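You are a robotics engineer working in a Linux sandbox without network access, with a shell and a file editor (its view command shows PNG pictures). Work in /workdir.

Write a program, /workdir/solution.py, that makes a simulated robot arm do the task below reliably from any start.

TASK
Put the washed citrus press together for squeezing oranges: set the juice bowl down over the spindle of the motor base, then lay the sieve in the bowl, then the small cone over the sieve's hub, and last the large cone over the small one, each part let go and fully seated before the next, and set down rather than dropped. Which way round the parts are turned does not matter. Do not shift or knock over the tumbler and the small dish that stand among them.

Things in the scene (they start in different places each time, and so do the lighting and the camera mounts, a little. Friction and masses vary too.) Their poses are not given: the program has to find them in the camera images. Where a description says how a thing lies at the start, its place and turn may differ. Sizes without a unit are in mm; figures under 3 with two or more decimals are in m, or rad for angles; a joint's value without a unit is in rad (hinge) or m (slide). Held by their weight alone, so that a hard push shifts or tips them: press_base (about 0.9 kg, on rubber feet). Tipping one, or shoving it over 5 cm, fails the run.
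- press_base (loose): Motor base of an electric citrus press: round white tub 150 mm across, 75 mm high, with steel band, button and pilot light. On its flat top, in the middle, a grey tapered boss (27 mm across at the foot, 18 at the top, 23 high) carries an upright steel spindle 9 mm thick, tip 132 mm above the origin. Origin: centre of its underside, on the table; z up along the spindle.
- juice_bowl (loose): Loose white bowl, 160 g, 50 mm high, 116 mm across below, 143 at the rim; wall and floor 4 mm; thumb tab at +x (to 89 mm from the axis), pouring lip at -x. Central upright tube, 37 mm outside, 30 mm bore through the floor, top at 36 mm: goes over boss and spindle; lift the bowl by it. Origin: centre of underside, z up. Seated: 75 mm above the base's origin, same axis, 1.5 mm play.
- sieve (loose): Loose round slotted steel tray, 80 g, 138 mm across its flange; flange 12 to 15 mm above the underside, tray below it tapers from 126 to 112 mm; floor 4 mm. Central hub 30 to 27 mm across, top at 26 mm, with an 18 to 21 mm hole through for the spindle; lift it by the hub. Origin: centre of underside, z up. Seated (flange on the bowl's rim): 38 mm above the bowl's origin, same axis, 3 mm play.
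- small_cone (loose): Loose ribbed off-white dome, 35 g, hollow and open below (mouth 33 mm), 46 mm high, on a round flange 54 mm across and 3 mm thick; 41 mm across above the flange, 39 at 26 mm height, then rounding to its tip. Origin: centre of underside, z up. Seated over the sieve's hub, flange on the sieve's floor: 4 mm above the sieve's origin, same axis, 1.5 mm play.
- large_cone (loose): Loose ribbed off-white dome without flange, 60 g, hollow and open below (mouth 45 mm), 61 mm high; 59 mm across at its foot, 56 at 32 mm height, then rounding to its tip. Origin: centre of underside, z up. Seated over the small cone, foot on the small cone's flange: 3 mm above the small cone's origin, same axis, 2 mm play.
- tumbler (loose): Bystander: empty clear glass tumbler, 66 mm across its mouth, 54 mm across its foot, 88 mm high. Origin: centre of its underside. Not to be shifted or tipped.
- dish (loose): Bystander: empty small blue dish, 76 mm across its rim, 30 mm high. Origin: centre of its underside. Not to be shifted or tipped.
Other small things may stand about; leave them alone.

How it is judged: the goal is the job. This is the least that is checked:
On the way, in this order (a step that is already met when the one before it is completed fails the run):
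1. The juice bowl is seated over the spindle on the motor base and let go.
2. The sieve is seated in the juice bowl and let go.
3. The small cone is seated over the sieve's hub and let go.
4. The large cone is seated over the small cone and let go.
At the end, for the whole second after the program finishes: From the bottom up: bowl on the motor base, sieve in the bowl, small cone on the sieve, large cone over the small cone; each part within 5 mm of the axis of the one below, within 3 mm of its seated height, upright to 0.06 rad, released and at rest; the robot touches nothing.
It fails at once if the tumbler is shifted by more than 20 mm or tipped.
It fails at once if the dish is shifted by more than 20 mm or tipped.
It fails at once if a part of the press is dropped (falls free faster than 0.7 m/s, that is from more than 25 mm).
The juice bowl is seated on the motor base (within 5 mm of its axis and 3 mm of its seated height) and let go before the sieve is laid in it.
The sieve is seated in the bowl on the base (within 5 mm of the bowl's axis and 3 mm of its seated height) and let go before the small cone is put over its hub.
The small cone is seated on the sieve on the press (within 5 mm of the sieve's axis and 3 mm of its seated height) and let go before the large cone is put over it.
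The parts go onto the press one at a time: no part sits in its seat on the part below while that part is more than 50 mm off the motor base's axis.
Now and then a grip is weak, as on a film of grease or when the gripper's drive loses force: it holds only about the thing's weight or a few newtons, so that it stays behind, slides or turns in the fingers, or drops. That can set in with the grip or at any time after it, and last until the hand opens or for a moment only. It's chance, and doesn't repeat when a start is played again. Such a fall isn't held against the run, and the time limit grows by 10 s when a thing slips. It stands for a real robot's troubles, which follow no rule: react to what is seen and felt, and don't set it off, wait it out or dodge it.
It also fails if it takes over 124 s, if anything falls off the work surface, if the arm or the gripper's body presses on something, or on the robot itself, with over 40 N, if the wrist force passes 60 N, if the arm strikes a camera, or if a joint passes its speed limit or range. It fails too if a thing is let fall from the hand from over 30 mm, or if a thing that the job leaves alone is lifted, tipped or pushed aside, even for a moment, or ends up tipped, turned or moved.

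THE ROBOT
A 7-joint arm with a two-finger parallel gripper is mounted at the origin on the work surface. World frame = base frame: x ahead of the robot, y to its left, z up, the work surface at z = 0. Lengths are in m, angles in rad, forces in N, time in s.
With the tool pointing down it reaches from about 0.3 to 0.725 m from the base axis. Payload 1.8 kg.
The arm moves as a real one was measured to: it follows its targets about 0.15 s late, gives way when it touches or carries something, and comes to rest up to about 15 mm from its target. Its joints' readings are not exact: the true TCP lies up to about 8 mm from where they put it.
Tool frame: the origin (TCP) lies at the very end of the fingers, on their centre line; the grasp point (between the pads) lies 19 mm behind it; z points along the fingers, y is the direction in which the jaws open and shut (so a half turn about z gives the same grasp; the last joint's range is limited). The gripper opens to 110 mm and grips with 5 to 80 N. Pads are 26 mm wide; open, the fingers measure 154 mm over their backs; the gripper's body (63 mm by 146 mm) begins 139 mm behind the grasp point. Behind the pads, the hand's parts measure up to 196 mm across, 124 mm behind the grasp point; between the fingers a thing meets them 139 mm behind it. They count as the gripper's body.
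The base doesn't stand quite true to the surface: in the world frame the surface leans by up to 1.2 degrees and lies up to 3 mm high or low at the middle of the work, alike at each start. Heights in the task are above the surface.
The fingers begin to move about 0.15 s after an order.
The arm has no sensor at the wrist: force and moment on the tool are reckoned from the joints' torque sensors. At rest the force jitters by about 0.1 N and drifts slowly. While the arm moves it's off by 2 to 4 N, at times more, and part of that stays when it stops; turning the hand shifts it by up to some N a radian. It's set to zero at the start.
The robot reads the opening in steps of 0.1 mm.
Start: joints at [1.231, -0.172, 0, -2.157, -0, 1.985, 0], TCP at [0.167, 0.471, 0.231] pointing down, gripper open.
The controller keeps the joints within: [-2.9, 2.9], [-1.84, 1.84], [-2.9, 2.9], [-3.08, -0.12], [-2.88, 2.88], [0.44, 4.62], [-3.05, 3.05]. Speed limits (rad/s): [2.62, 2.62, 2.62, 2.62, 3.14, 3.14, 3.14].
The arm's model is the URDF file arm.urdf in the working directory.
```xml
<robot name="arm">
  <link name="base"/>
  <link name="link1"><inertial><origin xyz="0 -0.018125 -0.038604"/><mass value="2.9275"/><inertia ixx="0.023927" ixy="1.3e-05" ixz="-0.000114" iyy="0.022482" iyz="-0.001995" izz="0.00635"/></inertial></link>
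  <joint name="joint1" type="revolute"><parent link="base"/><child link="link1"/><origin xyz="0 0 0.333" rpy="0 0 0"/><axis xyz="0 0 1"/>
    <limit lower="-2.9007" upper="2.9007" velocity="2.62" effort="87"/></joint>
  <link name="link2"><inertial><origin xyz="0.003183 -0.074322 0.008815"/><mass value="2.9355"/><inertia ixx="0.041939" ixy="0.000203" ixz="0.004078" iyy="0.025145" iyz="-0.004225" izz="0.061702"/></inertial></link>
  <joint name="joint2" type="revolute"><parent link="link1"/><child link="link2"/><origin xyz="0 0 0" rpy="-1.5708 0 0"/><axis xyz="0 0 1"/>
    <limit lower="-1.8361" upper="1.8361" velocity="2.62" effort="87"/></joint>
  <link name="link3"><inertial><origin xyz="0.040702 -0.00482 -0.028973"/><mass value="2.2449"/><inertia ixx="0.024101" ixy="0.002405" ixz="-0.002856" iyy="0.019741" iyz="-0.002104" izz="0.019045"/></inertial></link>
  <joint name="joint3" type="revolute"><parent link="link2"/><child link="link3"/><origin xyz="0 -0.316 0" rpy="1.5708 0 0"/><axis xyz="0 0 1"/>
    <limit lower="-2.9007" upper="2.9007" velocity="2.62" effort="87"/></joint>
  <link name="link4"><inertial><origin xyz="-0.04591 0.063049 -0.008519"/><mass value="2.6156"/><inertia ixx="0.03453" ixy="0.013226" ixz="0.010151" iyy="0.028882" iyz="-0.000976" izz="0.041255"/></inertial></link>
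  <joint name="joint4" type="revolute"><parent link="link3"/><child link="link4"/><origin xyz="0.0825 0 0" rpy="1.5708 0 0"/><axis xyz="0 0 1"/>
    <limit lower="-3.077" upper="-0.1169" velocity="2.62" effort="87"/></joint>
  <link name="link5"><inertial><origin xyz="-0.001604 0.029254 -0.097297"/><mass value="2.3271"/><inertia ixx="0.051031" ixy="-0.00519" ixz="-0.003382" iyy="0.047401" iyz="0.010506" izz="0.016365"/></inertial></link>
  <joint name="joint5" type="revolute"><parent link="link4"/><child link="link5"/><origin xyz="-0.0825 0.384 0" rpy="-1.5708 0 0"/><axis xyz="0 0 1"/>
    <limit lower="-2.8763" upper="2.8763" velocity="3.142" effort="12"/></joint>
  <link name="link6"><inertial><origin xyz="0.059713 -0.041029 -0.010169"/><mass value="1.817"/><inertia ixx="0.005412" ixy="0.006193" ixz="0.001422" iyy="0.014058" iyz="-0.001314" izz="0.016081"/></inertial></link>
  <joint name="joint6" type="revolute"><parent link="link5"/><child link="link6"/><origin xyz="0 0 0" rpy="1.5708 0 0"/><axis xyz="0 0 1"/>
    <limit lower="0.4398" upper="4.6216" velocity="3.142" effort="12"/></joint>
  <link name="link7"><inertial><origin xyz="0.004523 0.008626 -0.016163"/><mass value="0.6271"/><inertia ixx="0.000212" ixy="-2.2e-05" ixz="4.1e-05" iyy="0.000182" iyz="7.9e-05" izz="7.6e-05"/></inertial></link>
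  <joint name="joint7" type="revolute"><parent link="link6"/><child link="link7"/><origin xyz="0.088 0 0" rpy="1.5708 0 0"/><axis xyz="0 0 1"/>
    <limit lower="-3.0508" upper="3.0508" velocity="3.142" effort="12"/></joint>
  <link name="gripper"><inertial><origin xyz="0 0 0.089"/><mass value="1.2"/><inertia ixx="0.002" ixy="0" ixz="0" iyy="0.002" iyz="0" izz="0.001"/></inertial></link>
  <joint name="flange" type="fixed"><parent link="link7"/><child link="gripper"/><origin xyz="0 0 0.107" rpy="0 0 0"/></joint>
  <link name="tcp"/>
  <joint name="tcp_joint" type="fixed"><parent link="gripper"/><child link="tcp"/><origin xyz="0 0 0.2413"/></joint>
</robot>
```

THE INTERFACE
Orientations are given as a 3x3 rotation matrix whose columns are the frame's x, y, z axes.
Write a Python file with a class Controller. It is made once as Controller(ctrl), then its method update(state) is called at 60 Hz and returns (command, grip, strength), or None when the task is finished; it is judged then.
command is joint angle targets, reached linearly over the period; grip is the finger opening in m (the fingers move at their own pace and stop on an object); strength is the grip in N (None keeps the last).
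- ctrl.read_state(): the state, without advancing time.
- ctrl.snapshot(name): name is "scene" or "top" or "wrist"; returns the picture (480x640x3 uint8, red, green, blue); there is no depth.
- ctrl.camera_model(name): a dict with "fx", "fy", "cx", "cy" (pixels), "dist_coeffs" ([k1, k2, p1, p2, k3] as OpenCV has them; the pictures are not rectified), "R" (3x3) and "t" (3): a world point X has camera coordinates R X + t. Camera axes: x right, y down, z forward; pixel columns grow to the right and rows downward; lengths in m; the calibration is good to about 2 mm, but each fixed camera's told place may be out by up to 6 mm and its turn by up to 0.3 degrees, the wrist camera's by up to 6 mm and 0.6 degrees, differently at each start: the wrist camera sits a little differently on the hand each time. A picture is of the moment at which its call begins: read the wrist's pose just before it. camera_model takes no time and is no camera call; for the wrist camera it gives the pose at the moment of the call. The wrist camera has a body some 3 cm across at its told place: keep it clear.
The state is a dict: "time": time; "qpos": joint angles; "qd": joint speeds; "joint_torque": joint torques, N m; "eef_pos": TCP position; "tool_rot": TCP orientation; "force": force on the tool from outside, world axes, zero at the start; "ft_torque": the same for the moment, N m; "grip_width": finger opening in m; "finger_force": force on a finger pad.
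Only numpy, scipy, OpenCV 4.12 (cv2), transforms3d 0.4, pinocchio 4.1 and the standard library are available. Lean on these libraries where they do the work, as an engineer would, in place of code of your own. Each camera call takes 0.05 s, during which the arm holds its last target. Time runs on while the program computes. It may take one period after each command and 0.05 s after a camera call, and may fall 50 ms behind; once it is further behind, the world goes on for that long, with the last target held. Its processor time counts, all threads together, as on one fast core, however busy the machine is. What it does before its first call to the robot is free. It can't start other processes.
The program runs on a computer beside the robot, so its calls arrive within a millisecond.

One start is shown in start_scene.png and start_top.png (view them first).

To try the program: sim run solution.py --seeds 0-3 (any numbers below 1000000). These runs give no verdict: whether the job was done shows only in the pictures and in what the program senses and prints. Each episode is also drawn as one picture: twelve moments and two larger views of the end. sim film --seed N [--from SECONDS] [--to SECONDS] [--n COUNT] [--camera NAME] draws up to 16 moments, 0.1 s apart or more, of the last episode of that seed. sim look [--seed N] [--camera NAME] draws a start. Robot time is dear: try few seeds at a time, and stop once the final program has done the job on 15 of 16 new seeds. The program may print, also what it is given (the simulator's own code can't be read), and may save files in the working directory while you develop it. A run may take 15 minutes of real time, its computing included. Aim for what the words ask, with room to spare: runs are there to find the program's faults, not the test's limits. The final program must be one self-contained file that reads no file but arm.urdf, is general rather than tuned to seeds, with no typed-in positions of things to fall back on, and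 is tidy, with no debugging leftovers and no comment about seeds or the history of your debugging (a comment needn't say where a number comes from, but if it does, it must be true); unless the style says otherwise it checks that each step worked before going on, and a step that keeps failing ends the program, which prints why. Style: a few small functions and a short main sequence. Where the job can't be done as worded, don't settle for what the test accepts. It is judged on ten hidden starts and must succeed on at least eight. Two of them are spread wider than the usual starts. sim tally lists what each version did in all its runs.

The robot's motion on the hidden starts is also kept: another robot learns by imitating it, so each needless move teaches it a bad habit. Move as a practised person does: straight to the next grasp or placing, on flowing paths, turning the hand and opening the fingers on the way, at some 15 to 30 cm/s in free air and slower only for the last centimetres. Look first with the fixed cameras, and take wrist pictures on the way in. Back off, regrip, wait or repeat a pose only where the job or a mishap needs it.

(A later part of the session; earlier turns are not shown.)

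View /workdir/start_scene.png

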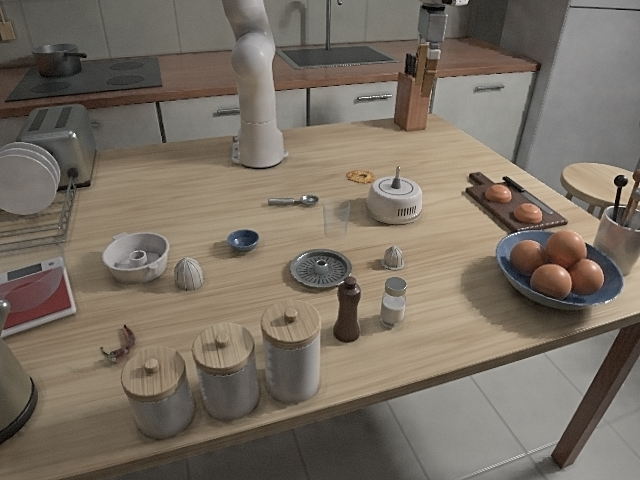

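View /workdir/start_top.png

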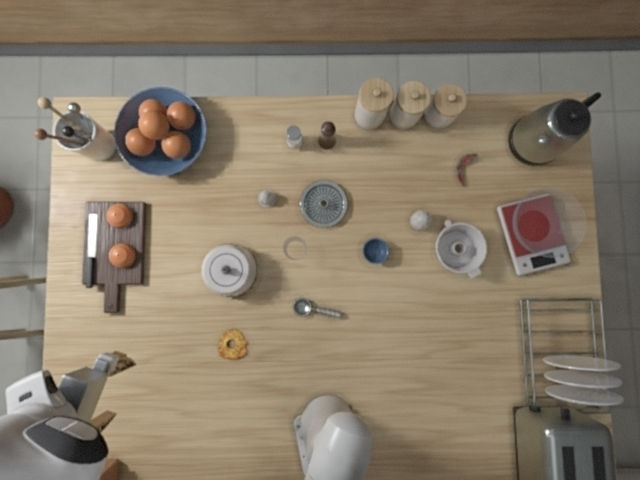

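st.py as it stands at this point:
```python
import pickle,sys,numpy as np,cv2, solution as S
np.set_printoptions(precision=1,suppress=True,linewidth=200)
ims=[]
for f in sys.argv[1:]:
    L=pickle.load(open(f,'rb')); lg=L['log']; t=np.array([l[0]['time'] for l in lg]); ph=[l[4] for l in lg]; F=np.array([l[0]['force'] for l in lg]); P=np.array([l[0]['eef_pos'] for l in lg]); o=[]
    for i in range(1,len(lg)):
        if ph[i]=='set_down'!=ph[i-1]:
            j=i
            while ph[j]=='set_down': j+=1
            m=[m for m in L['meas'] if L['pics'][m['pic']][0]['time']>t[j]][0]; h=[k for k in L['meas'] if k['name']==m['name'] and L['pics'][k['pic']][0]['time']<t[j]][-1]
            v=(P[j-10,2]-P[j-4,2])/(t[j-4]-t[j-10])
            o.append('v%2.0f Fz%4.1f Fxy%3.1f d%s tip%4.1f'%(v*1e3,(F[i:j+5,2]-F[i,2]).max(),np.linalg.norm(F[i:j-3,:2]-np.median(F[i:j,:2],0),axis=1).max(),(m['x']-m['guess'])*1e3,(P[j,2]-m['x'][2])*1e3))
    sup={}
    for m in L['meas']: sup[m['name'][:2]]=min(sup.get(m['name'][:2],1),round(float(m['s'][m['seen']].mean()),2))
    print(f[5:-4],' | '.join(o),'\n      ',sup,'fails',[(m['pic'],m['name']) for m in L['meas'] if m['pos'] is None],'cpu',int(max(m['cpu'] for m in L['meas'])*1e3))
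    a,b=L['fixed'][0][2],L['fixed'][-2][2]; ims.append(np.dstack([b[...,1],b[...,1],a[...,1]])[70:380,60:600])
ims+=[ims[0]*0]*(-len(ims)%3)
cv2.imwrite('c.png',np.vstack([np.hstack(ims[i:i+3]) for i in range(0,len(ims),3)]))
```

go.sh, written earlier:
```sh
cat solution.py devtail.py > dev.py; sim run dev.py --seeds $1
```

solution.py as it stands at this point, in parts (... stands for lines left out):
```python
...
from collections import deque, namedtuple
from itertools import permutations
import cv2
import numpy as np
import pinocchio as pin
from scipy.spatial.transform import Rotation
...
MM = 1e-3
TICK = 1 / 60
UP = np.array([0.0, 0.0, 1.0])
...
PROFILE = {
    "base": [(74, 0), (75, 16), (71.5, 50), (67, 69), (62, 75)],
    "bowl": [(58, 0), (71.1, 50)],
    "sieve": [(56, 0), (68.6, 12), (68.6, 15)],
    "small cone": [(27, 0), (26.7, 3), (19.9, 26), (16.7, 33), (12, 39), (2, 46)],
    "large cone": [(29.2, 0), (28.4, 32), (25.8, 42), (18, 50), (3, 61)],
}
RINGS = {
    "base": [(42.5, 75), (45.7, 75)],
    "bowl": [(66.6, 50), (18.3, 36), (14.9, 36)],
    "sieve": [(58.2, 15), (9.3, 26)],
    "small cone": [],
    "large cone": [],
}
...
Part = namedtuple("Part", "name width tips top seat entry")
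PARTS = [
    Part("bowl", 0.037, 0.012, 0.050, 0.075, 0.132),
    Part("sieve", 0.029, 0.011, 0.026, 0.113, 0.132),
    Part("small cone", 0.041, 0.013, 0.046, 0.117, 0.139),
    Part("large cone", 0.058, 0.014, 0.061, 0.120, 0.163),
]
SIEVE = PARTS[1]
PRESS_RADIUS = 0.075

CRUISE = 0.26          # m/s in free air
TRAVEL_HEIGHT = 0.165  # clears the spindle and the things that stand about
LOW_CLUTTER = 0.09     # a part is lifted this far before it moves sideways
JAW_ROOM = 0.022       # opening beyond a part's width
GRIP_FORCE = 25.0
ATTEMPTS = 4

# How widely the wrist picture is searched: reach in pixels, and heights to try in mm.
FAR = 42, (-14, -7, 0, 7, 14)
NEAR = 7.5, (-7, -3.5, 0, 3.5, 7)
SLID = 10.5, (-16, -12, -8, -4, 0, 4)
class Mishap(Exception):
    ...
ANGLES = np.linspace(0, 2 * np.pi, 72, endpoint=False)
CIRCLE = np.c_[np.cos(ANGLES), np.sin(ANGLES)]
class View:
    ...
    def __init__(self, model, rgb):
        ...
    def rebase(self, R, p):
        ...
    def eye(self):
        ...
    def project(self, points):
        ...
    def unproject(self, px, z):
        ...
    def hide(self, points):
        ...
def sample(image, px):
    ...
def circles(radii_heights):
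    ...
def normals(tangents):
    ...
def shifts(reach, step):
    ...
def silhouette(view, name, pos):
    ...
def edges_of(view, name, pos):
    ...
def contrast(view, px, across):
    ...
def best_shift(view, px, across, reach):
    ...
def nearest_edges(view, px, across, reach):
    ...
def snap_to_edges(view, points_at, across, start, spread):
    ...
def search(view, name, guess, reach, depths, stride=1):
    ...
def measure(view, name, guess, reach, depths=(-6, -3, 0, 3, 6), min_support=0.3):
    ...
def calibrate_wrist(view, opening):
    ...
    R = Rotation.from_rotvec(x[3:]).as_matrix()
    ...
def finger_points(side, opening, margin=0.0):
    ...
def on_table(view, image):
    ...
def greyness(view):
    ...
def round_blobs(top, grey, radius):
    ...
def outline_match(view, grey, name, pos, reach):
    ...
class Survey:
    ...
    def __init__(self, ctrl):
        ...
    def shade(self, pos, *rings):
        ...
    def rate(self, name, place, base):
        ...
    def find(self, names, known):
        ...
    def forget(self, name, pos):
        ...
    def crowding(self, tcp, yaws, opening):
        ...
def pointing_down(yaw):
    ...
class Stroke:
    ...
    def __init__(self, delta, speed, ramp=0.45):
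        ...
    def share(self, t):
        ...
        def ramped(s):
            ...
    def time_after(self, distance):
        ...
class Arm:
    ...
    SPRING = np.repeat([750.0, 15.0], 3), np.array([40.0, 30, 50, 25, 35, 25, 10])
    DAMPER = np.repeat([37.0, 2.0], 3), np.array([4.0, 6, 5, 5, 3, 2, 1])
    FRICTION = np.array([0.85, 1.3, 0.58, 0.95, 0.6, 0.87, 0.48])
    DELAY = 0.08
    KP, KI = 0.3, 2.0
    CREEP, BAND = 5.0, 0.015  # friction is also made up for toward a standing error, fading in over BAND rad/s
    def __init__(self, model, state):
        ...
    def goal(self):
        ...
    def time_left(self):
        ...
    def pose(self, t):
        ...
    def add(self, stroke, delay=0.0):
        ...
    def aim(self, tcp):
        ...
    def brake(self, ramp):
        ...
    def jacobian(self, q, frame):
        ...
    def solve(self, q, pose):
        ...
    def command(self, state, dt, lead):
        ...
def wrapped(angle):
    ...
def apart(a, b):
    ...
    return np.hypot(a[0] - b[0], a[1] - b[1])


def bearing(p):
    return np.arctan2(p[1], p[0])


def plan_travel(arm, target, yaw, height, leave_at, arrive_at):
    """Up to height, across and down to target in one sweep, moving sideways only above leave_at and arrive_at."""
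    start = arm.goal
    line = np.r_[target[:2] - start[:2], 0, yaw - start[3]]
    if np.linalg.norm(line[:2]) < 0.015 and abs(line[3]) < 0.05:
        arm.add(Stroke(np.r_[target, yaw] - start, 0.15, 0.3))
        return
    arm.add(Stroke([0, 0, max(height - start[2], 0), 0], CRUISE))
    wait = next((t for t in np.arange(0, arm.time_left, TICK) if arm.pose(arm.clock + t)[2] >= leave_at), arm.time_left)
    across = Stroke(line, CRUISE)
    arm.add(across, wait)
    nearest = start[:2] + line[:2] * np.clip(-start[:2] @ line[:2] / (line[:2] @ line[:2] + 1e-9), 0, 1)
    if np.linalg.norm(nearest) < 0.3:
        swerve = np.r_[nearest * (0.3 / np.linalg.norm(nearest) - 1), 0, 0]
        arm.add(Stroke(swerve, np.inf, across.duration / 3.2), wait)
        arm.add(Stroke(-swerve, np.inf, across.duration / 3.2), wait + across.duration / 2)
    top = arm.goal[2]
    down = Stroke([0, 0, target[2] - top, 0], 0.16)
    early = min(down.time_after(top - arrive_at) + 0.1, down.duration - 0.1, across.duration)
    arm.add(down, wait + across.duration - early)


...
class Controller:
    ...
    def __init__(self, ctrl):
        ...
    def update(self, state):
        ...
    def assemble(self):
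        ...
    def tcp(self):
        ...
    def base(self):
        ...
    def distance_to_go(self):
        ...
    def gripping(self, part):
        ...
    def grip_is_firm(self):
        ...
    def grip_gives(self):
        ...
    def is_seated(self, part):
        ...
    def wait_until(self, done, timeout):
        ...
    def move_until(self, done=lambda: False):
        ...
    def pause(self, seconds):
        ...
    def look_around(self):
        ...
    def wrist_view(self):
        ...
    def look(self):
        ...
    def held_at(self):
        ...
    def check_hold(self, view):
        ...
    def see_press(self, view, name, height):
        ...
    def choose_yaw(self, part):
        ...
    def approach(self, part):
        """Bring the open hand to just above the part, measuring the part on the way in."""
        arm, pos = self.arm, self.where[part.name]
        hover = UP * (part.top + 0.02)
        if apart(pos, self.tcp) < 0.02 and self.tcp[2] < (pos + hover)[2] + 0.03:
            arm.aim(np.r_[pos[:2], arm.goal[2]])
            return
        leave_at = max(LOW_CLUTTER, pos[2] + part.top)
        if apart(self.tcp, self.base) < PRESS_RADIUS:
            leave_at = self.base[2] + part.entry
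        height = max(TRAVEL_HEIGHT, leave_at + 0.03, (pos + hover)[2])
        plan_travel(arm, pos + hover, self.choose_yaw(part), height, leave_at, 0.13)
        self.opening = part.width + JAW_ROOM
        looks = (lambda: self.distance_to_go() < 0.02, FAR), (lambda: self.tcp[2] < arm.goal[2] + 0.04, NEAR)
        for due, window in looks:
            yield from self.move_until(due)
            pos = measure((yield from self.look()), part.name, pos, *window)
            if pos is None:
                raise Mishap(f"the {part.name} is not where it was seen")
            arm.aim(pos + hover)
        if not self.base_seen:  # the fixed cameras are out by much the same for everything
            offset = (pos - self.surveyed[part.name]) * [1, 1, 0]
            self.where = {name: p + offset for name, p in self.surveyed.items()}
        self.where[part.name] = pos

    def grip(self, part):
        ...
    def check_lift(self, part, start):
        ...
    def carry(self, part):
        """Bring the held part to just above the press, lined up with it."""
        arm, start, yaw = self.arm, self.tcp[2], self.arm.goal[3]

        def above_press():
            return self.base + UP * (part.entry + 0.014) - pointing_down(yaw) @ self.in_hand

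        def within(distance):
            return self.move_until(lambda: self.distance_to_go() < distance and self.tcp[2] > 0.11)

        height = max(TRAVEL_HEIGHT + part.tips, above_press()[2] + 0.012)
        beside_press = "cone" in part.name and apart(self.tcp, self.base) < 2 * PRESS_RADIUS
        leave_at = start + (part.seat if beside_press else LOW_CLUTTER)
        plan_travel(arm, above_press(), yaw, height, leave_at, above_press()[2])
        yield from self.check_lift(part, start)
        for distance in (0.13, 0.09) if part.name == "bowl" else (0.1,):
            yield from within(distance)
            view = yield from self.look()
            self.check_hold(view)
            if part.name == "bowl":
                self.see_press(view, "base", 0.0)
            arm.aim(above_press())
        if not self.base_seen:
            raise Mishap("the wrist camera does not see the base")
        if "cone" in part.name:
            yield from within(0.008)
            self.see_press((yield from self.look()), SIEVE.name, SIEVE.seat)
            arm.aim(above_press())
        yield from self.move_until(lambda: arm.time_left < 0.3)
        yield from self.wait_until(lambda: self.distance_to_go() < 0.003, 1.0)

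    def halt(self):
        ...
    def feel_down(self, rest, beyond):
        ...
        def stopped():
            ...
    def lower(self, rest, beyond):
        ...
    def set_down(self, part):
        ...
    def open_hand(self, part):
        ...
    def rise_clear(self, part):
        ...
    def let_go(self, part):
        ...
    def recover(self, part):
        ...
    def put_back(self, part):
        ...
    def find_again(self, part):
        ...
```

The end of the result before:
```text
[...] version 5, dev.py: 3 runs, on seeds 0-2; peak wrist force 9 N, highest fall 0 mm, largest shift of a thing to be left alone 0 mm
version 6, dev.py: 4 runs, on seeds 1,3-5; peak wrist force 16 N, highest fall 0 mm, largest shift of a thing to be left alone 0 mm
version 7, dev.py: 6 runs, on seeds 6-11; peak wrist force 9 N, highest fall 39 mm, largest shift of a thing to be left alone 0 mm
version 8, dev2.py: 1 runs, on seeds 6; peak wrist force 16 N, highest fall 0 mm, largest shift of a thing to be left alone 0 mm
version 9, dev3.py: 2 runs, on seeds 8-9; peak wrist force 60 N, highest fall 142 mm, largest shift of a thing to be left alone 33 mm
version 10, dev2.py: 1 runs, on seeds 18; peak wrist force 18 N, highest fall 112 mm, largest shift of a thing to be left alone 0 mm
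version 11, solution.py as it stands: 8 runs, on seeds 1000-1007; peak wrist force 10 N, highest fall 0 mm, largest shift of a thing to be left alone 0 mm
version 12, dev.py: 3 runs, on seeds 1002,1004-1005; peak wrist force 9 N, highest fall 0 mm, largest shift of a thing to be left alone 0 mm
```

```bash
cd /workdir && cat > t21.py <<'E'
import pickle,glob,sys,numpy as np
np.set_printoptions(precision=1,suppress=True,linewidth=200)
rows=[]
for f in sys.argv[1:] or sorted(glob.glob('runs/*.pkl')):
    L=pickle.load(open(f,'rb')); lg=L['log']; t=np.array([l[0]['time'] for l in lg]); P=np.array([l[0]['eef_pos'] for l in lg]); V=np.gradient(P,t,axis=0)
    ms=L['meas']; bi=[i for i,m in enumerate(ms) if m['name']=='base' and m['pos'] is not None]
    if not bi: continue
    fin=[m for m in ms[bi[0]:] if m['name']=='bowl' and m['pos'] is not None and np.hypot(*(m['pos']-ms[bi[0]]['pos'])[:2])<0.012 and abs(m['pos'][2]-ms[bi[0]]['pos'][2]-.075)<.015]
    if not fin: continue
    ref=fin[0]['pos']-[0,0,.075]; th=np.array([-ref[1],ref[0],0]); th/=np.linalg.norm(th); rad=np.array([th[1],-th[0],0])
    for i in bi[:2]:
        m=ms[i]; st=L['pics'][m['pic']][0]; k=np.searchsorted(t,st['time'])-1; v=V[k-1]; e=m['pos']-ref
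        h=[x for x in ms if x['pic']==m['pic'] and x['name']=='bowl']
        R=st['tool_rot']
        print(f[5:-4],'e rad,tan,z',np.array([e@rad,e@th,e[2]])*1e3,'v',np.array([v@rad,v@th,v[2]])*1e3,'dist %.0f seen %.2f sup %.2f'%(np.hypot(*(ref-st['eef_pos'])[:2])*1e3,m['seen'].mean(),m['s'][m['seen']].mean()),'bright %.0f'%L['pics'][m['pic']][2].mean(), 'yaw-bearing %.2f'%(np.arctan2(R[1,0],R[0,0])-np.arctan2(ref[1],ref[0])))
        rows.append([e@rad,e@th,v@rad,v@th,i==bi[0]])
r=np.array(rows)
for s in (1,0):
  q=r[r[:,4]==s]; n=len(q)
  A=np.r_[np.c_[np.ones(n),np.zeros(n),q[:,2]],np.c_[np.zeros(n),np.ones(n),q[:,3]]]; b=np.r_[q[:,0],q[:,1]]
  x=np.linalg.lstsq(A,b,rcond=None)[0]; print(x*1e3,'rms',(A@x-b).std()*1e3,np.sqrt((b**2).mean())*1e3)
E
python t21.py
```

```text
r24173666 e rad,tan,z [ 2.9 -1.5 -2.4] v [ 138.9 -244.5    2.6] dist 121 seen 0.79 sup 0.68 bright 128 yaw-bearing -0.24
r24173666 e rad,tan,z [ 1.4 -0.7 -1.1] v [ 130.6 -247.8   -6.3] dist 74 seen 0.51 sup 0.66 bright 127 yaw-bearing -0.24
r24512381 e rad,tan,z [ 3.4 -2.  -1.9] v [ 128.4 -227.3    1.7] dist 128 seen 0.89 sup 0.68 bright 129 yaw-bearing -0.24
r24512381 e rad,tan,z [ 1.8 -1.5 -1.3] v [ 122.5 -230.3   -0. ] dist 80 seen 0.55 sup 0.67 bright 127 yaw-bearing -0.24
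r24523608 e rad,tan,z [ 3.  -6.6 -8.5] v [ 190.5 -173.7   -0.8] dist 121 seen 0.86 sup 0.38 bright 130 yaw-bearing -0.01
r24523608 e rad,tan,z [ 1.8 -2.6 -2. ] v [ 179.9 -186.7   -9.5] dist 74 seen 0.53 sup 0.59 bright 132 yaw-bearing -0.01
r24806366 e rad,tan,z [ 2.3 -1.7 -2.3] v [ 154.5 -207.3   -0.8] dist 124 seen 0.83 sup 0.64 bright 126 yaw-bearing -0.19
r24806366 e rad,tan,z [ 0.8 -1.5 -1.7] v [ 150.9 -217.8   -1. ] dist 80 seen 0.55 sup 0.66 bright 127 yaw-bearing -0.19
r24810591 e rad,tan,z [ 1.2 -3.3 -2.1] v [ -78.9 -253.3   -3.6] dist 124 seen 0.77 sup 0.68 bright 118 yaw-bearing -1.02
r24810591 e rad,tan,z [ 0.5 -2.4 -3.2] v [ -85.4 -241.8    0.9] dist 81 seen 0.52 sup 0.65 bright 119 yaw-bearing -1.02
r24811668 e rad,tan,z [-1.5  0.4 -7.9] v [167.2 200.1   1.2] dist 123 seen 0.83 sup 0.44 bright 134 yaw-bearing 0.78
r24811668 e rad,tan,z [-1.  -0.5 -7.5] v [172.1 204.5   0.1] dist 88 seen 0.65 sup 0.47 bright 137 yaw-bearing 0.78
r24856023 e rad,tan,z [-2.1  0.6 -9.1] v [119.3 233.8  -0.4] dist 119 seen 0.84 sup 0.62 bright 124 yaw-bearing 0.65
r24856023 e rad,tan,z [-1.7 -0.5 -8.2] v [117.  242.2   1.7] dist 88 seen 0.64 sup 0.56 bright 123 yaw-bearing 0.65
r25053429 e rad,tan,z [ 4.3 -0.9  2.4] v [  46.1 -255.7   -1. ] dist 129 seen 0.89 sup 0.69 bright 120 yaw-bearing -0.58
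r25053429 e rad,tan,z [ 2.9 -1.6  0.9] v [  46.9 -252.6    3.8] dist 82 seen 0.55 sup 0.68 bright 120 yaw-bearing -0.58
r25067069 e rad,tan,z [-0.2  1.1 -2.8] v [198.8 168.    0.6] dist 121 seen 0.78 sup 0.54 bright 121 yaw-bearing 1.19
r25067069 e rad,tan,z [-0.4  0.4  0.3] v [203.5 174.8   2.1] dist 86 seen 0.59 sup 0.63 bright 118 yaw-bearing 1.19
r25069570 e rad,tan,z [ 4.3 -1.   2.4] v [ 163.6 -201.4   -1.3] dist 120 seen 0.78 sup 0.57 bright 127 yaw-bearing -0.03
r25069570 e rad,tan,z [ 3.3 -1.7  1.5] v [ 160.8 -206.6   -0.3] dist 77 seen 0.53 sup 0.55 bright 124 yaw-bearing -0.03
r25080634 e rad,tan,z [ 2.8 -1.1  1.6] v [ 102.1 -243.2   -3.1] dist 121 seen 0.77 sup 0.65 bright 132 yaw-bearing -0.39
r25080634 e rad,tan,z [ 2.1 -1.4  1.1] v [  91.8 -247.5   -1.8] dist 81 seen 0.54 sup 0.66 bright 131 yaw-bearing -0.39
r25121179 e rad,tan,z [ 3.7 -0.2  1.2] v [  86.9 -243.8   -3.4] dist 128 seen 0.93 sup 0.68 bright 140 yaw-bearing -0.44
r25121179 e rad,tan,z [ 2.4 -0.9  0.5] v [  90.8 -242.     2.3] dist 80 seen 0.57 sup 0.61 bright 138 yaw-bearing -0.44
r25140806 e rad,tan,z [-0.7  0.9 -5.3] v [139.2 218.3   2. ] dist 125 seen 0.82 sup 0.47 bright 127 yaw-bearing 1.09
r25140806 e rad,tan,z [ 0.   0.5 -4.6] v [138.5 224.5   1.3] dist 85 seen 0.64 sup 0.50 bright 127 yaw-bearing 1.09
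r25547161 e rad,tan,z [ 2.8 -0.9  2. ] v [ 101.8 -242.4   -3. ] dist 121 seen 0.77 sup 0.66 bright 132 yaw-bearing -0.39
r25547161 e rad,tan,z [ 2.  -1.3  1.3] v [  91.4 -246.8   -1.9] dist 81 seen 0.54 sup 0.66 bright 131 yaw-bearing -0.39
r26440351 e rad,tan,z [-1.5  0.4 -3.9] v [ 56.2 253.3  -1.9] dist 127 seen 0.84 sup 0.52 bright 134 yaw-bearing 1.09
r26440351 e rad,tan,z [-0.9  0.3 -3.1] v [ 45.8 252.    1.6] dist 84 seen 0.69 sup 0.50 bright 131 yaw-bearing 1.09
r26726792 e rad,tan,z [ 3.6 -0.1  2.6] v [ 106.4 -227.8    7. ] dist 123 seen 0.82 sup 0.69 bright 132 yaw-bearing -0.34
r26726792 e rad,tan,z [ 2.3 -1.1  1.1] v [  98.7 -241.8    8.6] dist 80 seen 0.56 sup 0.72 bright 132 yaw-bearing -0.34
r26736726 e rad,tan,z [ 4.8 -4.8  1.3] v [  20.3 -259.8    2.2] dist 123 seen 0.79 sup 0.45 bright 115 yaw-bearing -0.62
r26736726 e rad,tan,z [ 4.6 -4.3  1.8] v [  17.4 -266.4    1.1] dist 78 seen 0.54 sup 0.37 bright 116 yaw-bearing -0.62
r26737072 e rad,tan,z [ 1.6 -4.3 -1.2] v [ -58.  -261.1   -4. ] dist 123 seen 0.85 sup 0.41 bright 118 yaw-bearing -1.07
r26737072 e rad,tan,z [ 0.7 -4.7 -2.3] v [ -62.3 -250.3    2.1] dist 79 seen 0.56 sup 0.38 bright 119 yaw-bearing -1.07
[ 1.4 -0.8  4.9] rms 1.9703340548909458 2.6974939820028143
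[ 0.9 -1.   3.6] rms 1.3820206316353012 2.000398254702074
```

```bash
cd /workdir && cp solution.py v11.py && python - <<'E'
s=open('solution.py').read()
def rep(a,b):
    global s
    assert s.count(a)==1,a
    s=s.replace(a,b)
rep('''CRUISE = 0.26          # m/s in free air
''','''CRUISE = 0.26          # m/s in free air
EASY = 0.15            # m/s where wrist pictures have to be sharp
''')
rep('''def plan_travel(arm, target, yaw, height, leave_at, arrive_at):
    """Up to height, across and down to target in one sweep, moving sideways only above leave_at and arrive_at."""
''','''def plan_travel(arm, target, yaw, height, leave_at, arrive_at, ease=0.0):
    """Up to height, across and down to target in one sweep, moving sideways only above leave_at and arrive_at.

    The last stretch across, of length ease, is taken at an easier pace.
    """
''')
rep('''    across = Stroke(line, CRUISE)
    arm.add(across, wait)
''','''    tail = line * min(ease / (np.linalg.norm(line[:2]) + 1e-9), 0.7)
    across = Stroke(line - tail, CRUISE)
    arm.add(across, wait)
    duration = across.duration
    if ease:
        easing = Stroke(tail, EASY)
        arm.add(easing, wait + across.span)
        duration += easing.span
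''')
rep('''        arm.add(Stroke(swerve, np.inf, across.duration / 3.2), wait)
        arm.add(Stroke(-swerve, np.inf, across.duration / 3.2), wait + across.duration / 2)
''','''        arm.add(Stroke(swerve, np.inf, duration / 3.2), wait)
        arm.add(Stroke(-swerve, np.inf, duration / 3.2), wait + duration / 2)
''')
rep('''down.duration - 0.1, across.duration)
    arm.add(down, wait + across.duration - early)''','''down.duration - 0.1, duration)
    arm.add(down, wait + duration - early)''')
rep('''        plan_travel(arm, above_press(), yaw, height, leave_at, above_press()[2])
''','''        plan_travel(arm, above_press(), yaw, height, leave_at, above_press()[2], 0.15 if part.name == "bowl" else 0)
''')
rep('''        looks = (lambda: self.distance_to_go() < 0.02, FAR), (lambda: self.tcp[2] < arm.goal[2] + 0.04, NEAR)
        for due, window in looks:
            yield from self.move_until(due)
            pos = measure((yield from self.look()), part.name, pos, *window)
            if pos is None:
                raise Mishap(f"the {part.name} is not where it was seen")
            arm.aim(pos + hover)
''','''        seen = None
        for due in (lambda: self.distance_to_go() < 0.02, lambda: self.tcp[2] < arm.goal[2] + 0.04):
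            yield from self.move_until(due)
            seen = measure((yield from self.look()), part.name, pos, *(FAR if seen is None else NEAR))
            if seen is not None:
                pos = seen
                arm.aim(pos + hover)
        if seen is None:
            raise Mishap(f"the {part.name} is not where it was seen")
''')
open('solution.py','w').write(s)
E
mkdir -p old && mv runs/* old/; sh go.sh 1002,1005; python t21.py; python st.py runs/*
```

```text
seed 1002: ran (36.66 s, 0.06 s of it while the program computed)
  peaks (forces smoothed over 0.04 s; joint_speed as a share of its limit): {'wrist_N': 5.8, 'joint_speed': 0.3}
  printed:
    At 20.0 s the small cone slides in the fingers.
    The press is assembled.
    runs/r26957179.pkl
seed 1005: ran (31.66 s, 0.06 s of it while the program computed)
  peaks (forces smoothed over 0.04 s; joint_speed as a share of its limit): {'wrist_N': 5.57, 'joint_speed': 0.27}
  printed:
    The press is assembled.
    runs/r26941428.pkl
seed 1002 drawn, picture: /workdir/pics/film_72_1002.png
seed 1005 drawn, picture: /workdir/pics/film_72_1005.png
2 run
r26941428 e rad,tan,z [ 4.6 -3.7  1.2] v [   9.9 -160.4    1.1] dist 124 seen 0.80 sup 0.51 bright 115 yaw-bearing -0.62
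r26941428 e rad,tan,z [ 4.  -3.5  1.6] v [   7.2 -181.7   46.6] dist 79 seen 0.53 sup 0.39 bright 116 yaw-bearing -0.62
r26957179 e rad,tan,z [ 1.6 -3.4 -1.7] v [ -36.  -162.6   -3.6] dist 127 seen 0.90 sup 0.52 bright 118 yaw-bearing -1.07
r26957179 e rad,tan,z [ 1.  -3.5 -1.2] v [ -45.6 -168.4   61.2] dist 80 seen 0.56 sup 0.52 bright 118 yaw-bearing -1.07
[ 3.9  6.9 64.6] rms 0.1561839880922068 3.488371419696214
[ 3.5  5.9 53.8] rms 0.2729713475086244 3.2450532734623585
r26941428 v23 Fz 6.2 Fxy3.3 d[-1.4  5.2 -1.6] tip12.3 | v17 Fz 5.3 Fxy1.2 d[ 1.2 -0.3  3.4] tip 6.9 | v25 Fz 9.3 Fxy1.7 d[ 0.6 -0.1  0.2] tip 6.4 | v26 Fz 6.9 Fxy1.2 d[ 1.3 -0.4  0.6] tip10.1 
       {'bo': 0.36, 'ba': 0.39, 'si': 0.48, 'sm': 0.42, 'la': 0.51} fails [] cpu 47
r26957179 v23 Fz 7.8 Fxy2.0 d[0.8 3.6 1.2] tip10.9 | v21 Fz 8.0 Fxy2.0 d[ 0.9 -0.2  0.5] tip11.5 | v25 Fz 7.5 Fxy1.5 d[1.1 0.2 0.1] tip11.9 | v26 Fz 7.5 Fxy1.4 d[ 1.4 -1.1  2.3] tip 7.6 
       {'bo': 0.3, 'ba': 0.52, 'si': 0.47, 'sm': 0.41, 'la': 0.5} fails [] cpu 44
```

```bash
cd /workdir && cat t15.py | head -60; cat > t22.py <<'E'
import pickle,glob,sys,numpy as np
np.set_printoptions(precision=1,suppress=True,linewidth=200)
A=[];B=[];N=[]
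for f in sorted(glob.glob('old/*.pkl')+glob.glob('runs/*.pkl')):
    L=pickle.load(open(f,'rb')); lg=L['log']; t=np.array([l[0]['time'] for l in lg]); P=np.array([l[0]['eef_pos'] for l in lg]); V=np.gradient(P,t,axis=0)
    ms=L['meas']; bi=[i for i,m in enumerate(ms) if m['name']=='base' and m['pos'] is not None]
    if not bi: continue
    fin=[m for m in ms[bi[0]:] if m['name']=='bowl' and m['pos'] is not None and np.hypot(*(m['pos']-ms[bi[0]]['pos'])[:2])<0.012 and abs(m['pos'][2]-ms[bi[0]]['pos'][2]-.075)<.015]
    if not fin: continue
    ref=fin[0]['pos']-[0,0,.075]; th=np.array([-ref[1],ref[0],0]); th/=np.linalg.norm(th); rad=np.array([th[1],-th[0],0])
    m=ms[bi[:2][-1]]; st=L['pics'][m['pic']][0]; k=np.searchsorted(t,st['time'])-1; v=V[k-1]; e=m['pos']-ref; d=ref-st['eef_pos']
    A.append(np.c_[rad[:2],th[:2],[-d[1],d[0]],d[:2]]); B.append(e[:2]); N.append((f,ref*1e3))
A=np.array(A);B=np.array(B)
for cols in ([0,1,2,3],[1,2],[0,1,2],[0,1]):
    x=np.linalg.lstsq(A[...,cols].reshape(-1,len(cols)),B.ravel(),rcond=None)[0]; r=B-A[...,cols]@x
    print(cols,x*1e3,np.linalg.norm(r,axis=1)*1e3)
print(np.linalg.norm(B,axis=1)*1e3)
for n,b in zip(N,B): print(n,b*1e3)
E
python t22.py
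```

```bash
cd /workdir && python rep.py runs/r26941428.pkl 2 9 | head -14; python - <<'E'
import cv2,numpy as np
cv2.imwrite('/workdir/z.png',np.vstack([np.hstack([cv2.imread('/tmp/p%d.png'%i) for i in r]) for r in ((3,4),(5,6))]))
E
```

View /workdir/z.png

```text
import pickle,numpy as np,pinocchio as pin,sys,glob
from scipy.optimize import least_squares
np.set_printoptions(precision=1,suppress=True,linewidth=170)
M=pin.buildModelFromUrdf('arm.urdf'); D=M.createData(); F=M.getFrameId('tcp')
def fk(q): pin.framesForwardKinematics(M,D,q); return D.oMf[F].copy()
for f in sys.argv[1:]:
    L=pickle.load(open(f,'rb')); G={}; t=np.array([l[0]['time'] for l in L['log']]); seenp=set()
    for m in L['meas']:
        if m['pos'] is None: continue
        st=L['pics'][m['pic']][0]; ph=L['log'][min(np.searchsorted(t,st['time']),len(t)-1)][4]; loc=st['tool_rot'].T@(m['x']-st['eef_pos'])
        if st['finger_force']>2 and np.linalg.norm(loc)<.03: continue
        key=(m['name'],m['x'][2]>.05)
        G.setdefault(key,[]).append((st['qpos'],loc))
    G={k:v for k,v in G.items() if len(v)>1}
    def res(p):
        R=[]; 
        for v in G.values():
            X=np.array([fk(q+p[:7]*1e-3).act(pin.exp3(p[7:10]*1e-3)@l+p[10:]*1e-3) for q,l in v])*1e3; R.append(((X-X.mean(0))*[1,1,.25]).ravel())
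        return np.concatenate(R+[p[:7]/15*.4,p[7:10]/4*.4,p[10:]/1*.4])
    r=least_squares(res,np.zeros(13),loss='soft_l1',f_scale=.7); print(f,r.x,res(r.x*0)[:-13].std().round(2),r.fun[:-13].std().round(2))
[0, 1, 2, 3] [ 0.3 -1.8 23.4  9.9] [1.3 0.6 1.3 1.5 1.4 0.8 0.8 1.1 0.1 1.1 0.7 1.1 1.1 0.8 0.9 0.8 3.  2.  2.1 0.9]
[1, 2] [-2.2 26.4] [0.8 0.2 1.6 1.1 1.6 0.8 0.6 0.9 1.4 1.7 0.2 0.8 2.4 0.4 2.3 0.5 3.2 2.3 2.3 1.2]
[0, 1, 2] [ 0.5 -2.1 23.4] [1.  0.4 1.5 1.3 1.8 0.3 0.7 0.7 1.1 1.4 0.4 0.7 2.  0.5 2.  0.4 3.1 2.5 2.1 1.5]
[0, 1] [ 1.4 -1.6] [0.9 0.5 1.  0.6 1.2 2.7 3.3 1.6 2.7 1.9 0.7 1.2 2.6 0.7 2.9 1.  4.2 3.2 3.3 2. ]
[1.6 2.3 3.1 1.7 2.5 1.1 1.7 3.3 0.6 3.7 2.5 2.5 0.5 2.4 0.9 2.5 6.3 4.8 5.3 3.7]
('old/r24173666.pkl', array([ 448.6, -217.6,    4.1])) [ 1.  -1.3]
('old/r24512381.pkl', array([ 448.7, -217. ,    3.9])) [ 1.  -2.1]
('old/r24523608.pkl', array([ 690. , -109.8,    6.2])) [ 1.3 -2.8]
('old/r24806366.pkl', array([ 695.3, -104.2,    6.7])) [ 0.6 -1.6]
('old/r24810591.pkl', array([ 456.6, -272.3,    2.4])) [-0.8 -2.3]
('old/r24811668.pkl', array([558.6, 270. ,  -1.5])) [-0.7 -0.9]
('old/r24856023.pkl', array([483.6, 316.5,  -2.6])) [-1.1 -1.3]
('old/r25053429.pkl', array([ 434. , -215.7,    3.5])) [ 1.9 -2.7]
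('old/r25067069.pkl', array([655.4,  24.9,   4.8])) [-0.4  0.4]
('old/r25069570.pkl', array([ 540.4, -285. ,    7.9])) [ 2.1 -3. ]
('old/r25080634.pkl', array([ 492.2, -374.6,    7.7])) [ 0.8 -2.4]
('old/r25121179.pkl', array([ 411. , -282.5,    4.3])) [ 1.4 -2.1]
('old/r25140806.pkl', array([547.2,  77.5,   3.9])) [-0.1  0.5]
('old/r25547161.pkl', array([ 492.1, -374.6,    7.7])) [ 0.8 -2.2]
('old/r26440351.pkl', array([559.6,  78.6,   3.4])) [-0.9  0.1]
('old/r26726792.pkl', array([ 469.9, -272.3,    8.5])) [ 1.4 -2.1]
('old/r26736726.pkl', array([ 490.4, -329.8,    6.5])) [ 1.4 -6.1]
('old/r26737072.pkl', array([ 470.5, -254.1,   10.3])) [-1.7 -4.5]
('runs/r26941428.pkl', array([ 490.4, -330. ,    6.3])) [ 1.4 -5.2]
('runs/r26957179.pkl', array([ 470.6, -254.2,   10.2])) [-0.8 -3.6]
```

```text
[((0.0), 'approach'), ((3.34), 'grip'), ((4.47), 'carry'), ((7.51), 'set_down'), ((8.89), 'let_go'), ((9.46), 'approach'), ((12.38), 'grip'), ((13.31), 'carry'), ((16.38), 'set_down'), ((17.16), 'let_go'), ((17.74), 'approach'), ((18.92), 'grip'), ((20.01), 'carry'), ((21.61), 'set_down'), ((22.59), 'let_go'), ((23.18), 'approach'), ((24.69), 'grip'), ((25.96), 'carry'), ((27.94), 'set_down'), ((29.18), 'let_go'), ((29.74), 'move_until')]
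 1  3.04 bowl       ok  [713.4  40.6   3.8] d [ 9.9 -3.4  3.8] tool [ 21.9 -15.5 152. ] yaw -1.15 seen 0.96 sup 0.36 cpu 47
 2  3.34 bowl       ok  [711.7  43.    1.8] d [-1.7  2.4 -2. ] tool [ -0.8  -1.1 108.8] yaw -1.21 seen 0.88 sup 0.47 cpu 7
 3  4.84 bowl       ok  [710.8  46.1  21.3] d [-1.3  2.7  2. ] tool [-3.5  0.2 10.5] yaw -1.21 seen 0.62 sup 0.53 cpu 11
 4  6.62 bowl       ok  [ 557.6 -223.1  165.1] d [-0.4  0.2 -1.7] tool [-3.8  0.6 12.3] yaw -1.21 seen 0.64 sup 0.43 cpu 12
 4  6.62 base       ok  [ 492.1 -335.6    7.5] d [-6.6  0.3  7.5] tool [ 78.6 101.4 169.9] yaw -1.21 seen 0.80 sup 0.51 cpu 43
 5  6.91 bowl       ok  [ 534.8 -262.6  169.2] d [-0.1  0.2 -0. ] tool [-4.   0.6 12.3] yaw -1.21 seen 0.64 sup 0.44 cpu 11
 5  6.91 base       ok  [ 491.7 -335.1    7.9] d [-0.3  0.5  0.4] tool [ 48.6  66.5 173.6] yaw -1.21 seen 0.53 sup 0.39 cpu 7
 6  9.46 bowl       ok  [ 490.4 -330.    81.3] d [-1.4  5.2 -1.6] tool [-11.8   1.3  27.7] yaw -1.21 seen 0.83 sup 0.47 cpu 11
 7 11.91 sieve      ok  [521.2 211.7  -7. ] d [ 2.7  3.3 -7. ] tool [-17.8 -10.5 162.3] yaw -1.21 seen 0.89 sup 0.65 cpu 35
 8 12.38 sieve      ok  [520.1 212.2  -4.3] d [-1.1  0.5  2.7] tool [-2.2  0.8 78.2] yaw -1.21 seen 0.83 sup 0.70 cpu 7
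 9 13.66 sieve      ok  [519.7 214.1  16.2] d [-0.9  1.8  3.5] tool [-2.4  0.2  7.5] yaw -1.21 seen 0.64 sup 0.75 cpu 7
10 15.93 sieve      ok  [ 495.6 -235.1  167.5] d [-0.1  0.4 -1.1] tool [-2.9  0.1  8.6] yaw -1.21 seen 0.65 sup 0.70 cpu 11
11 17.74 sieve      ok  [ 491.6 -330.3  122.7] d [ 1.2 -0.3  3.4] tool [-2.4  0.2 21.5] yaw -1.21 seen 0.81 sup 0.68 cpu 7
```

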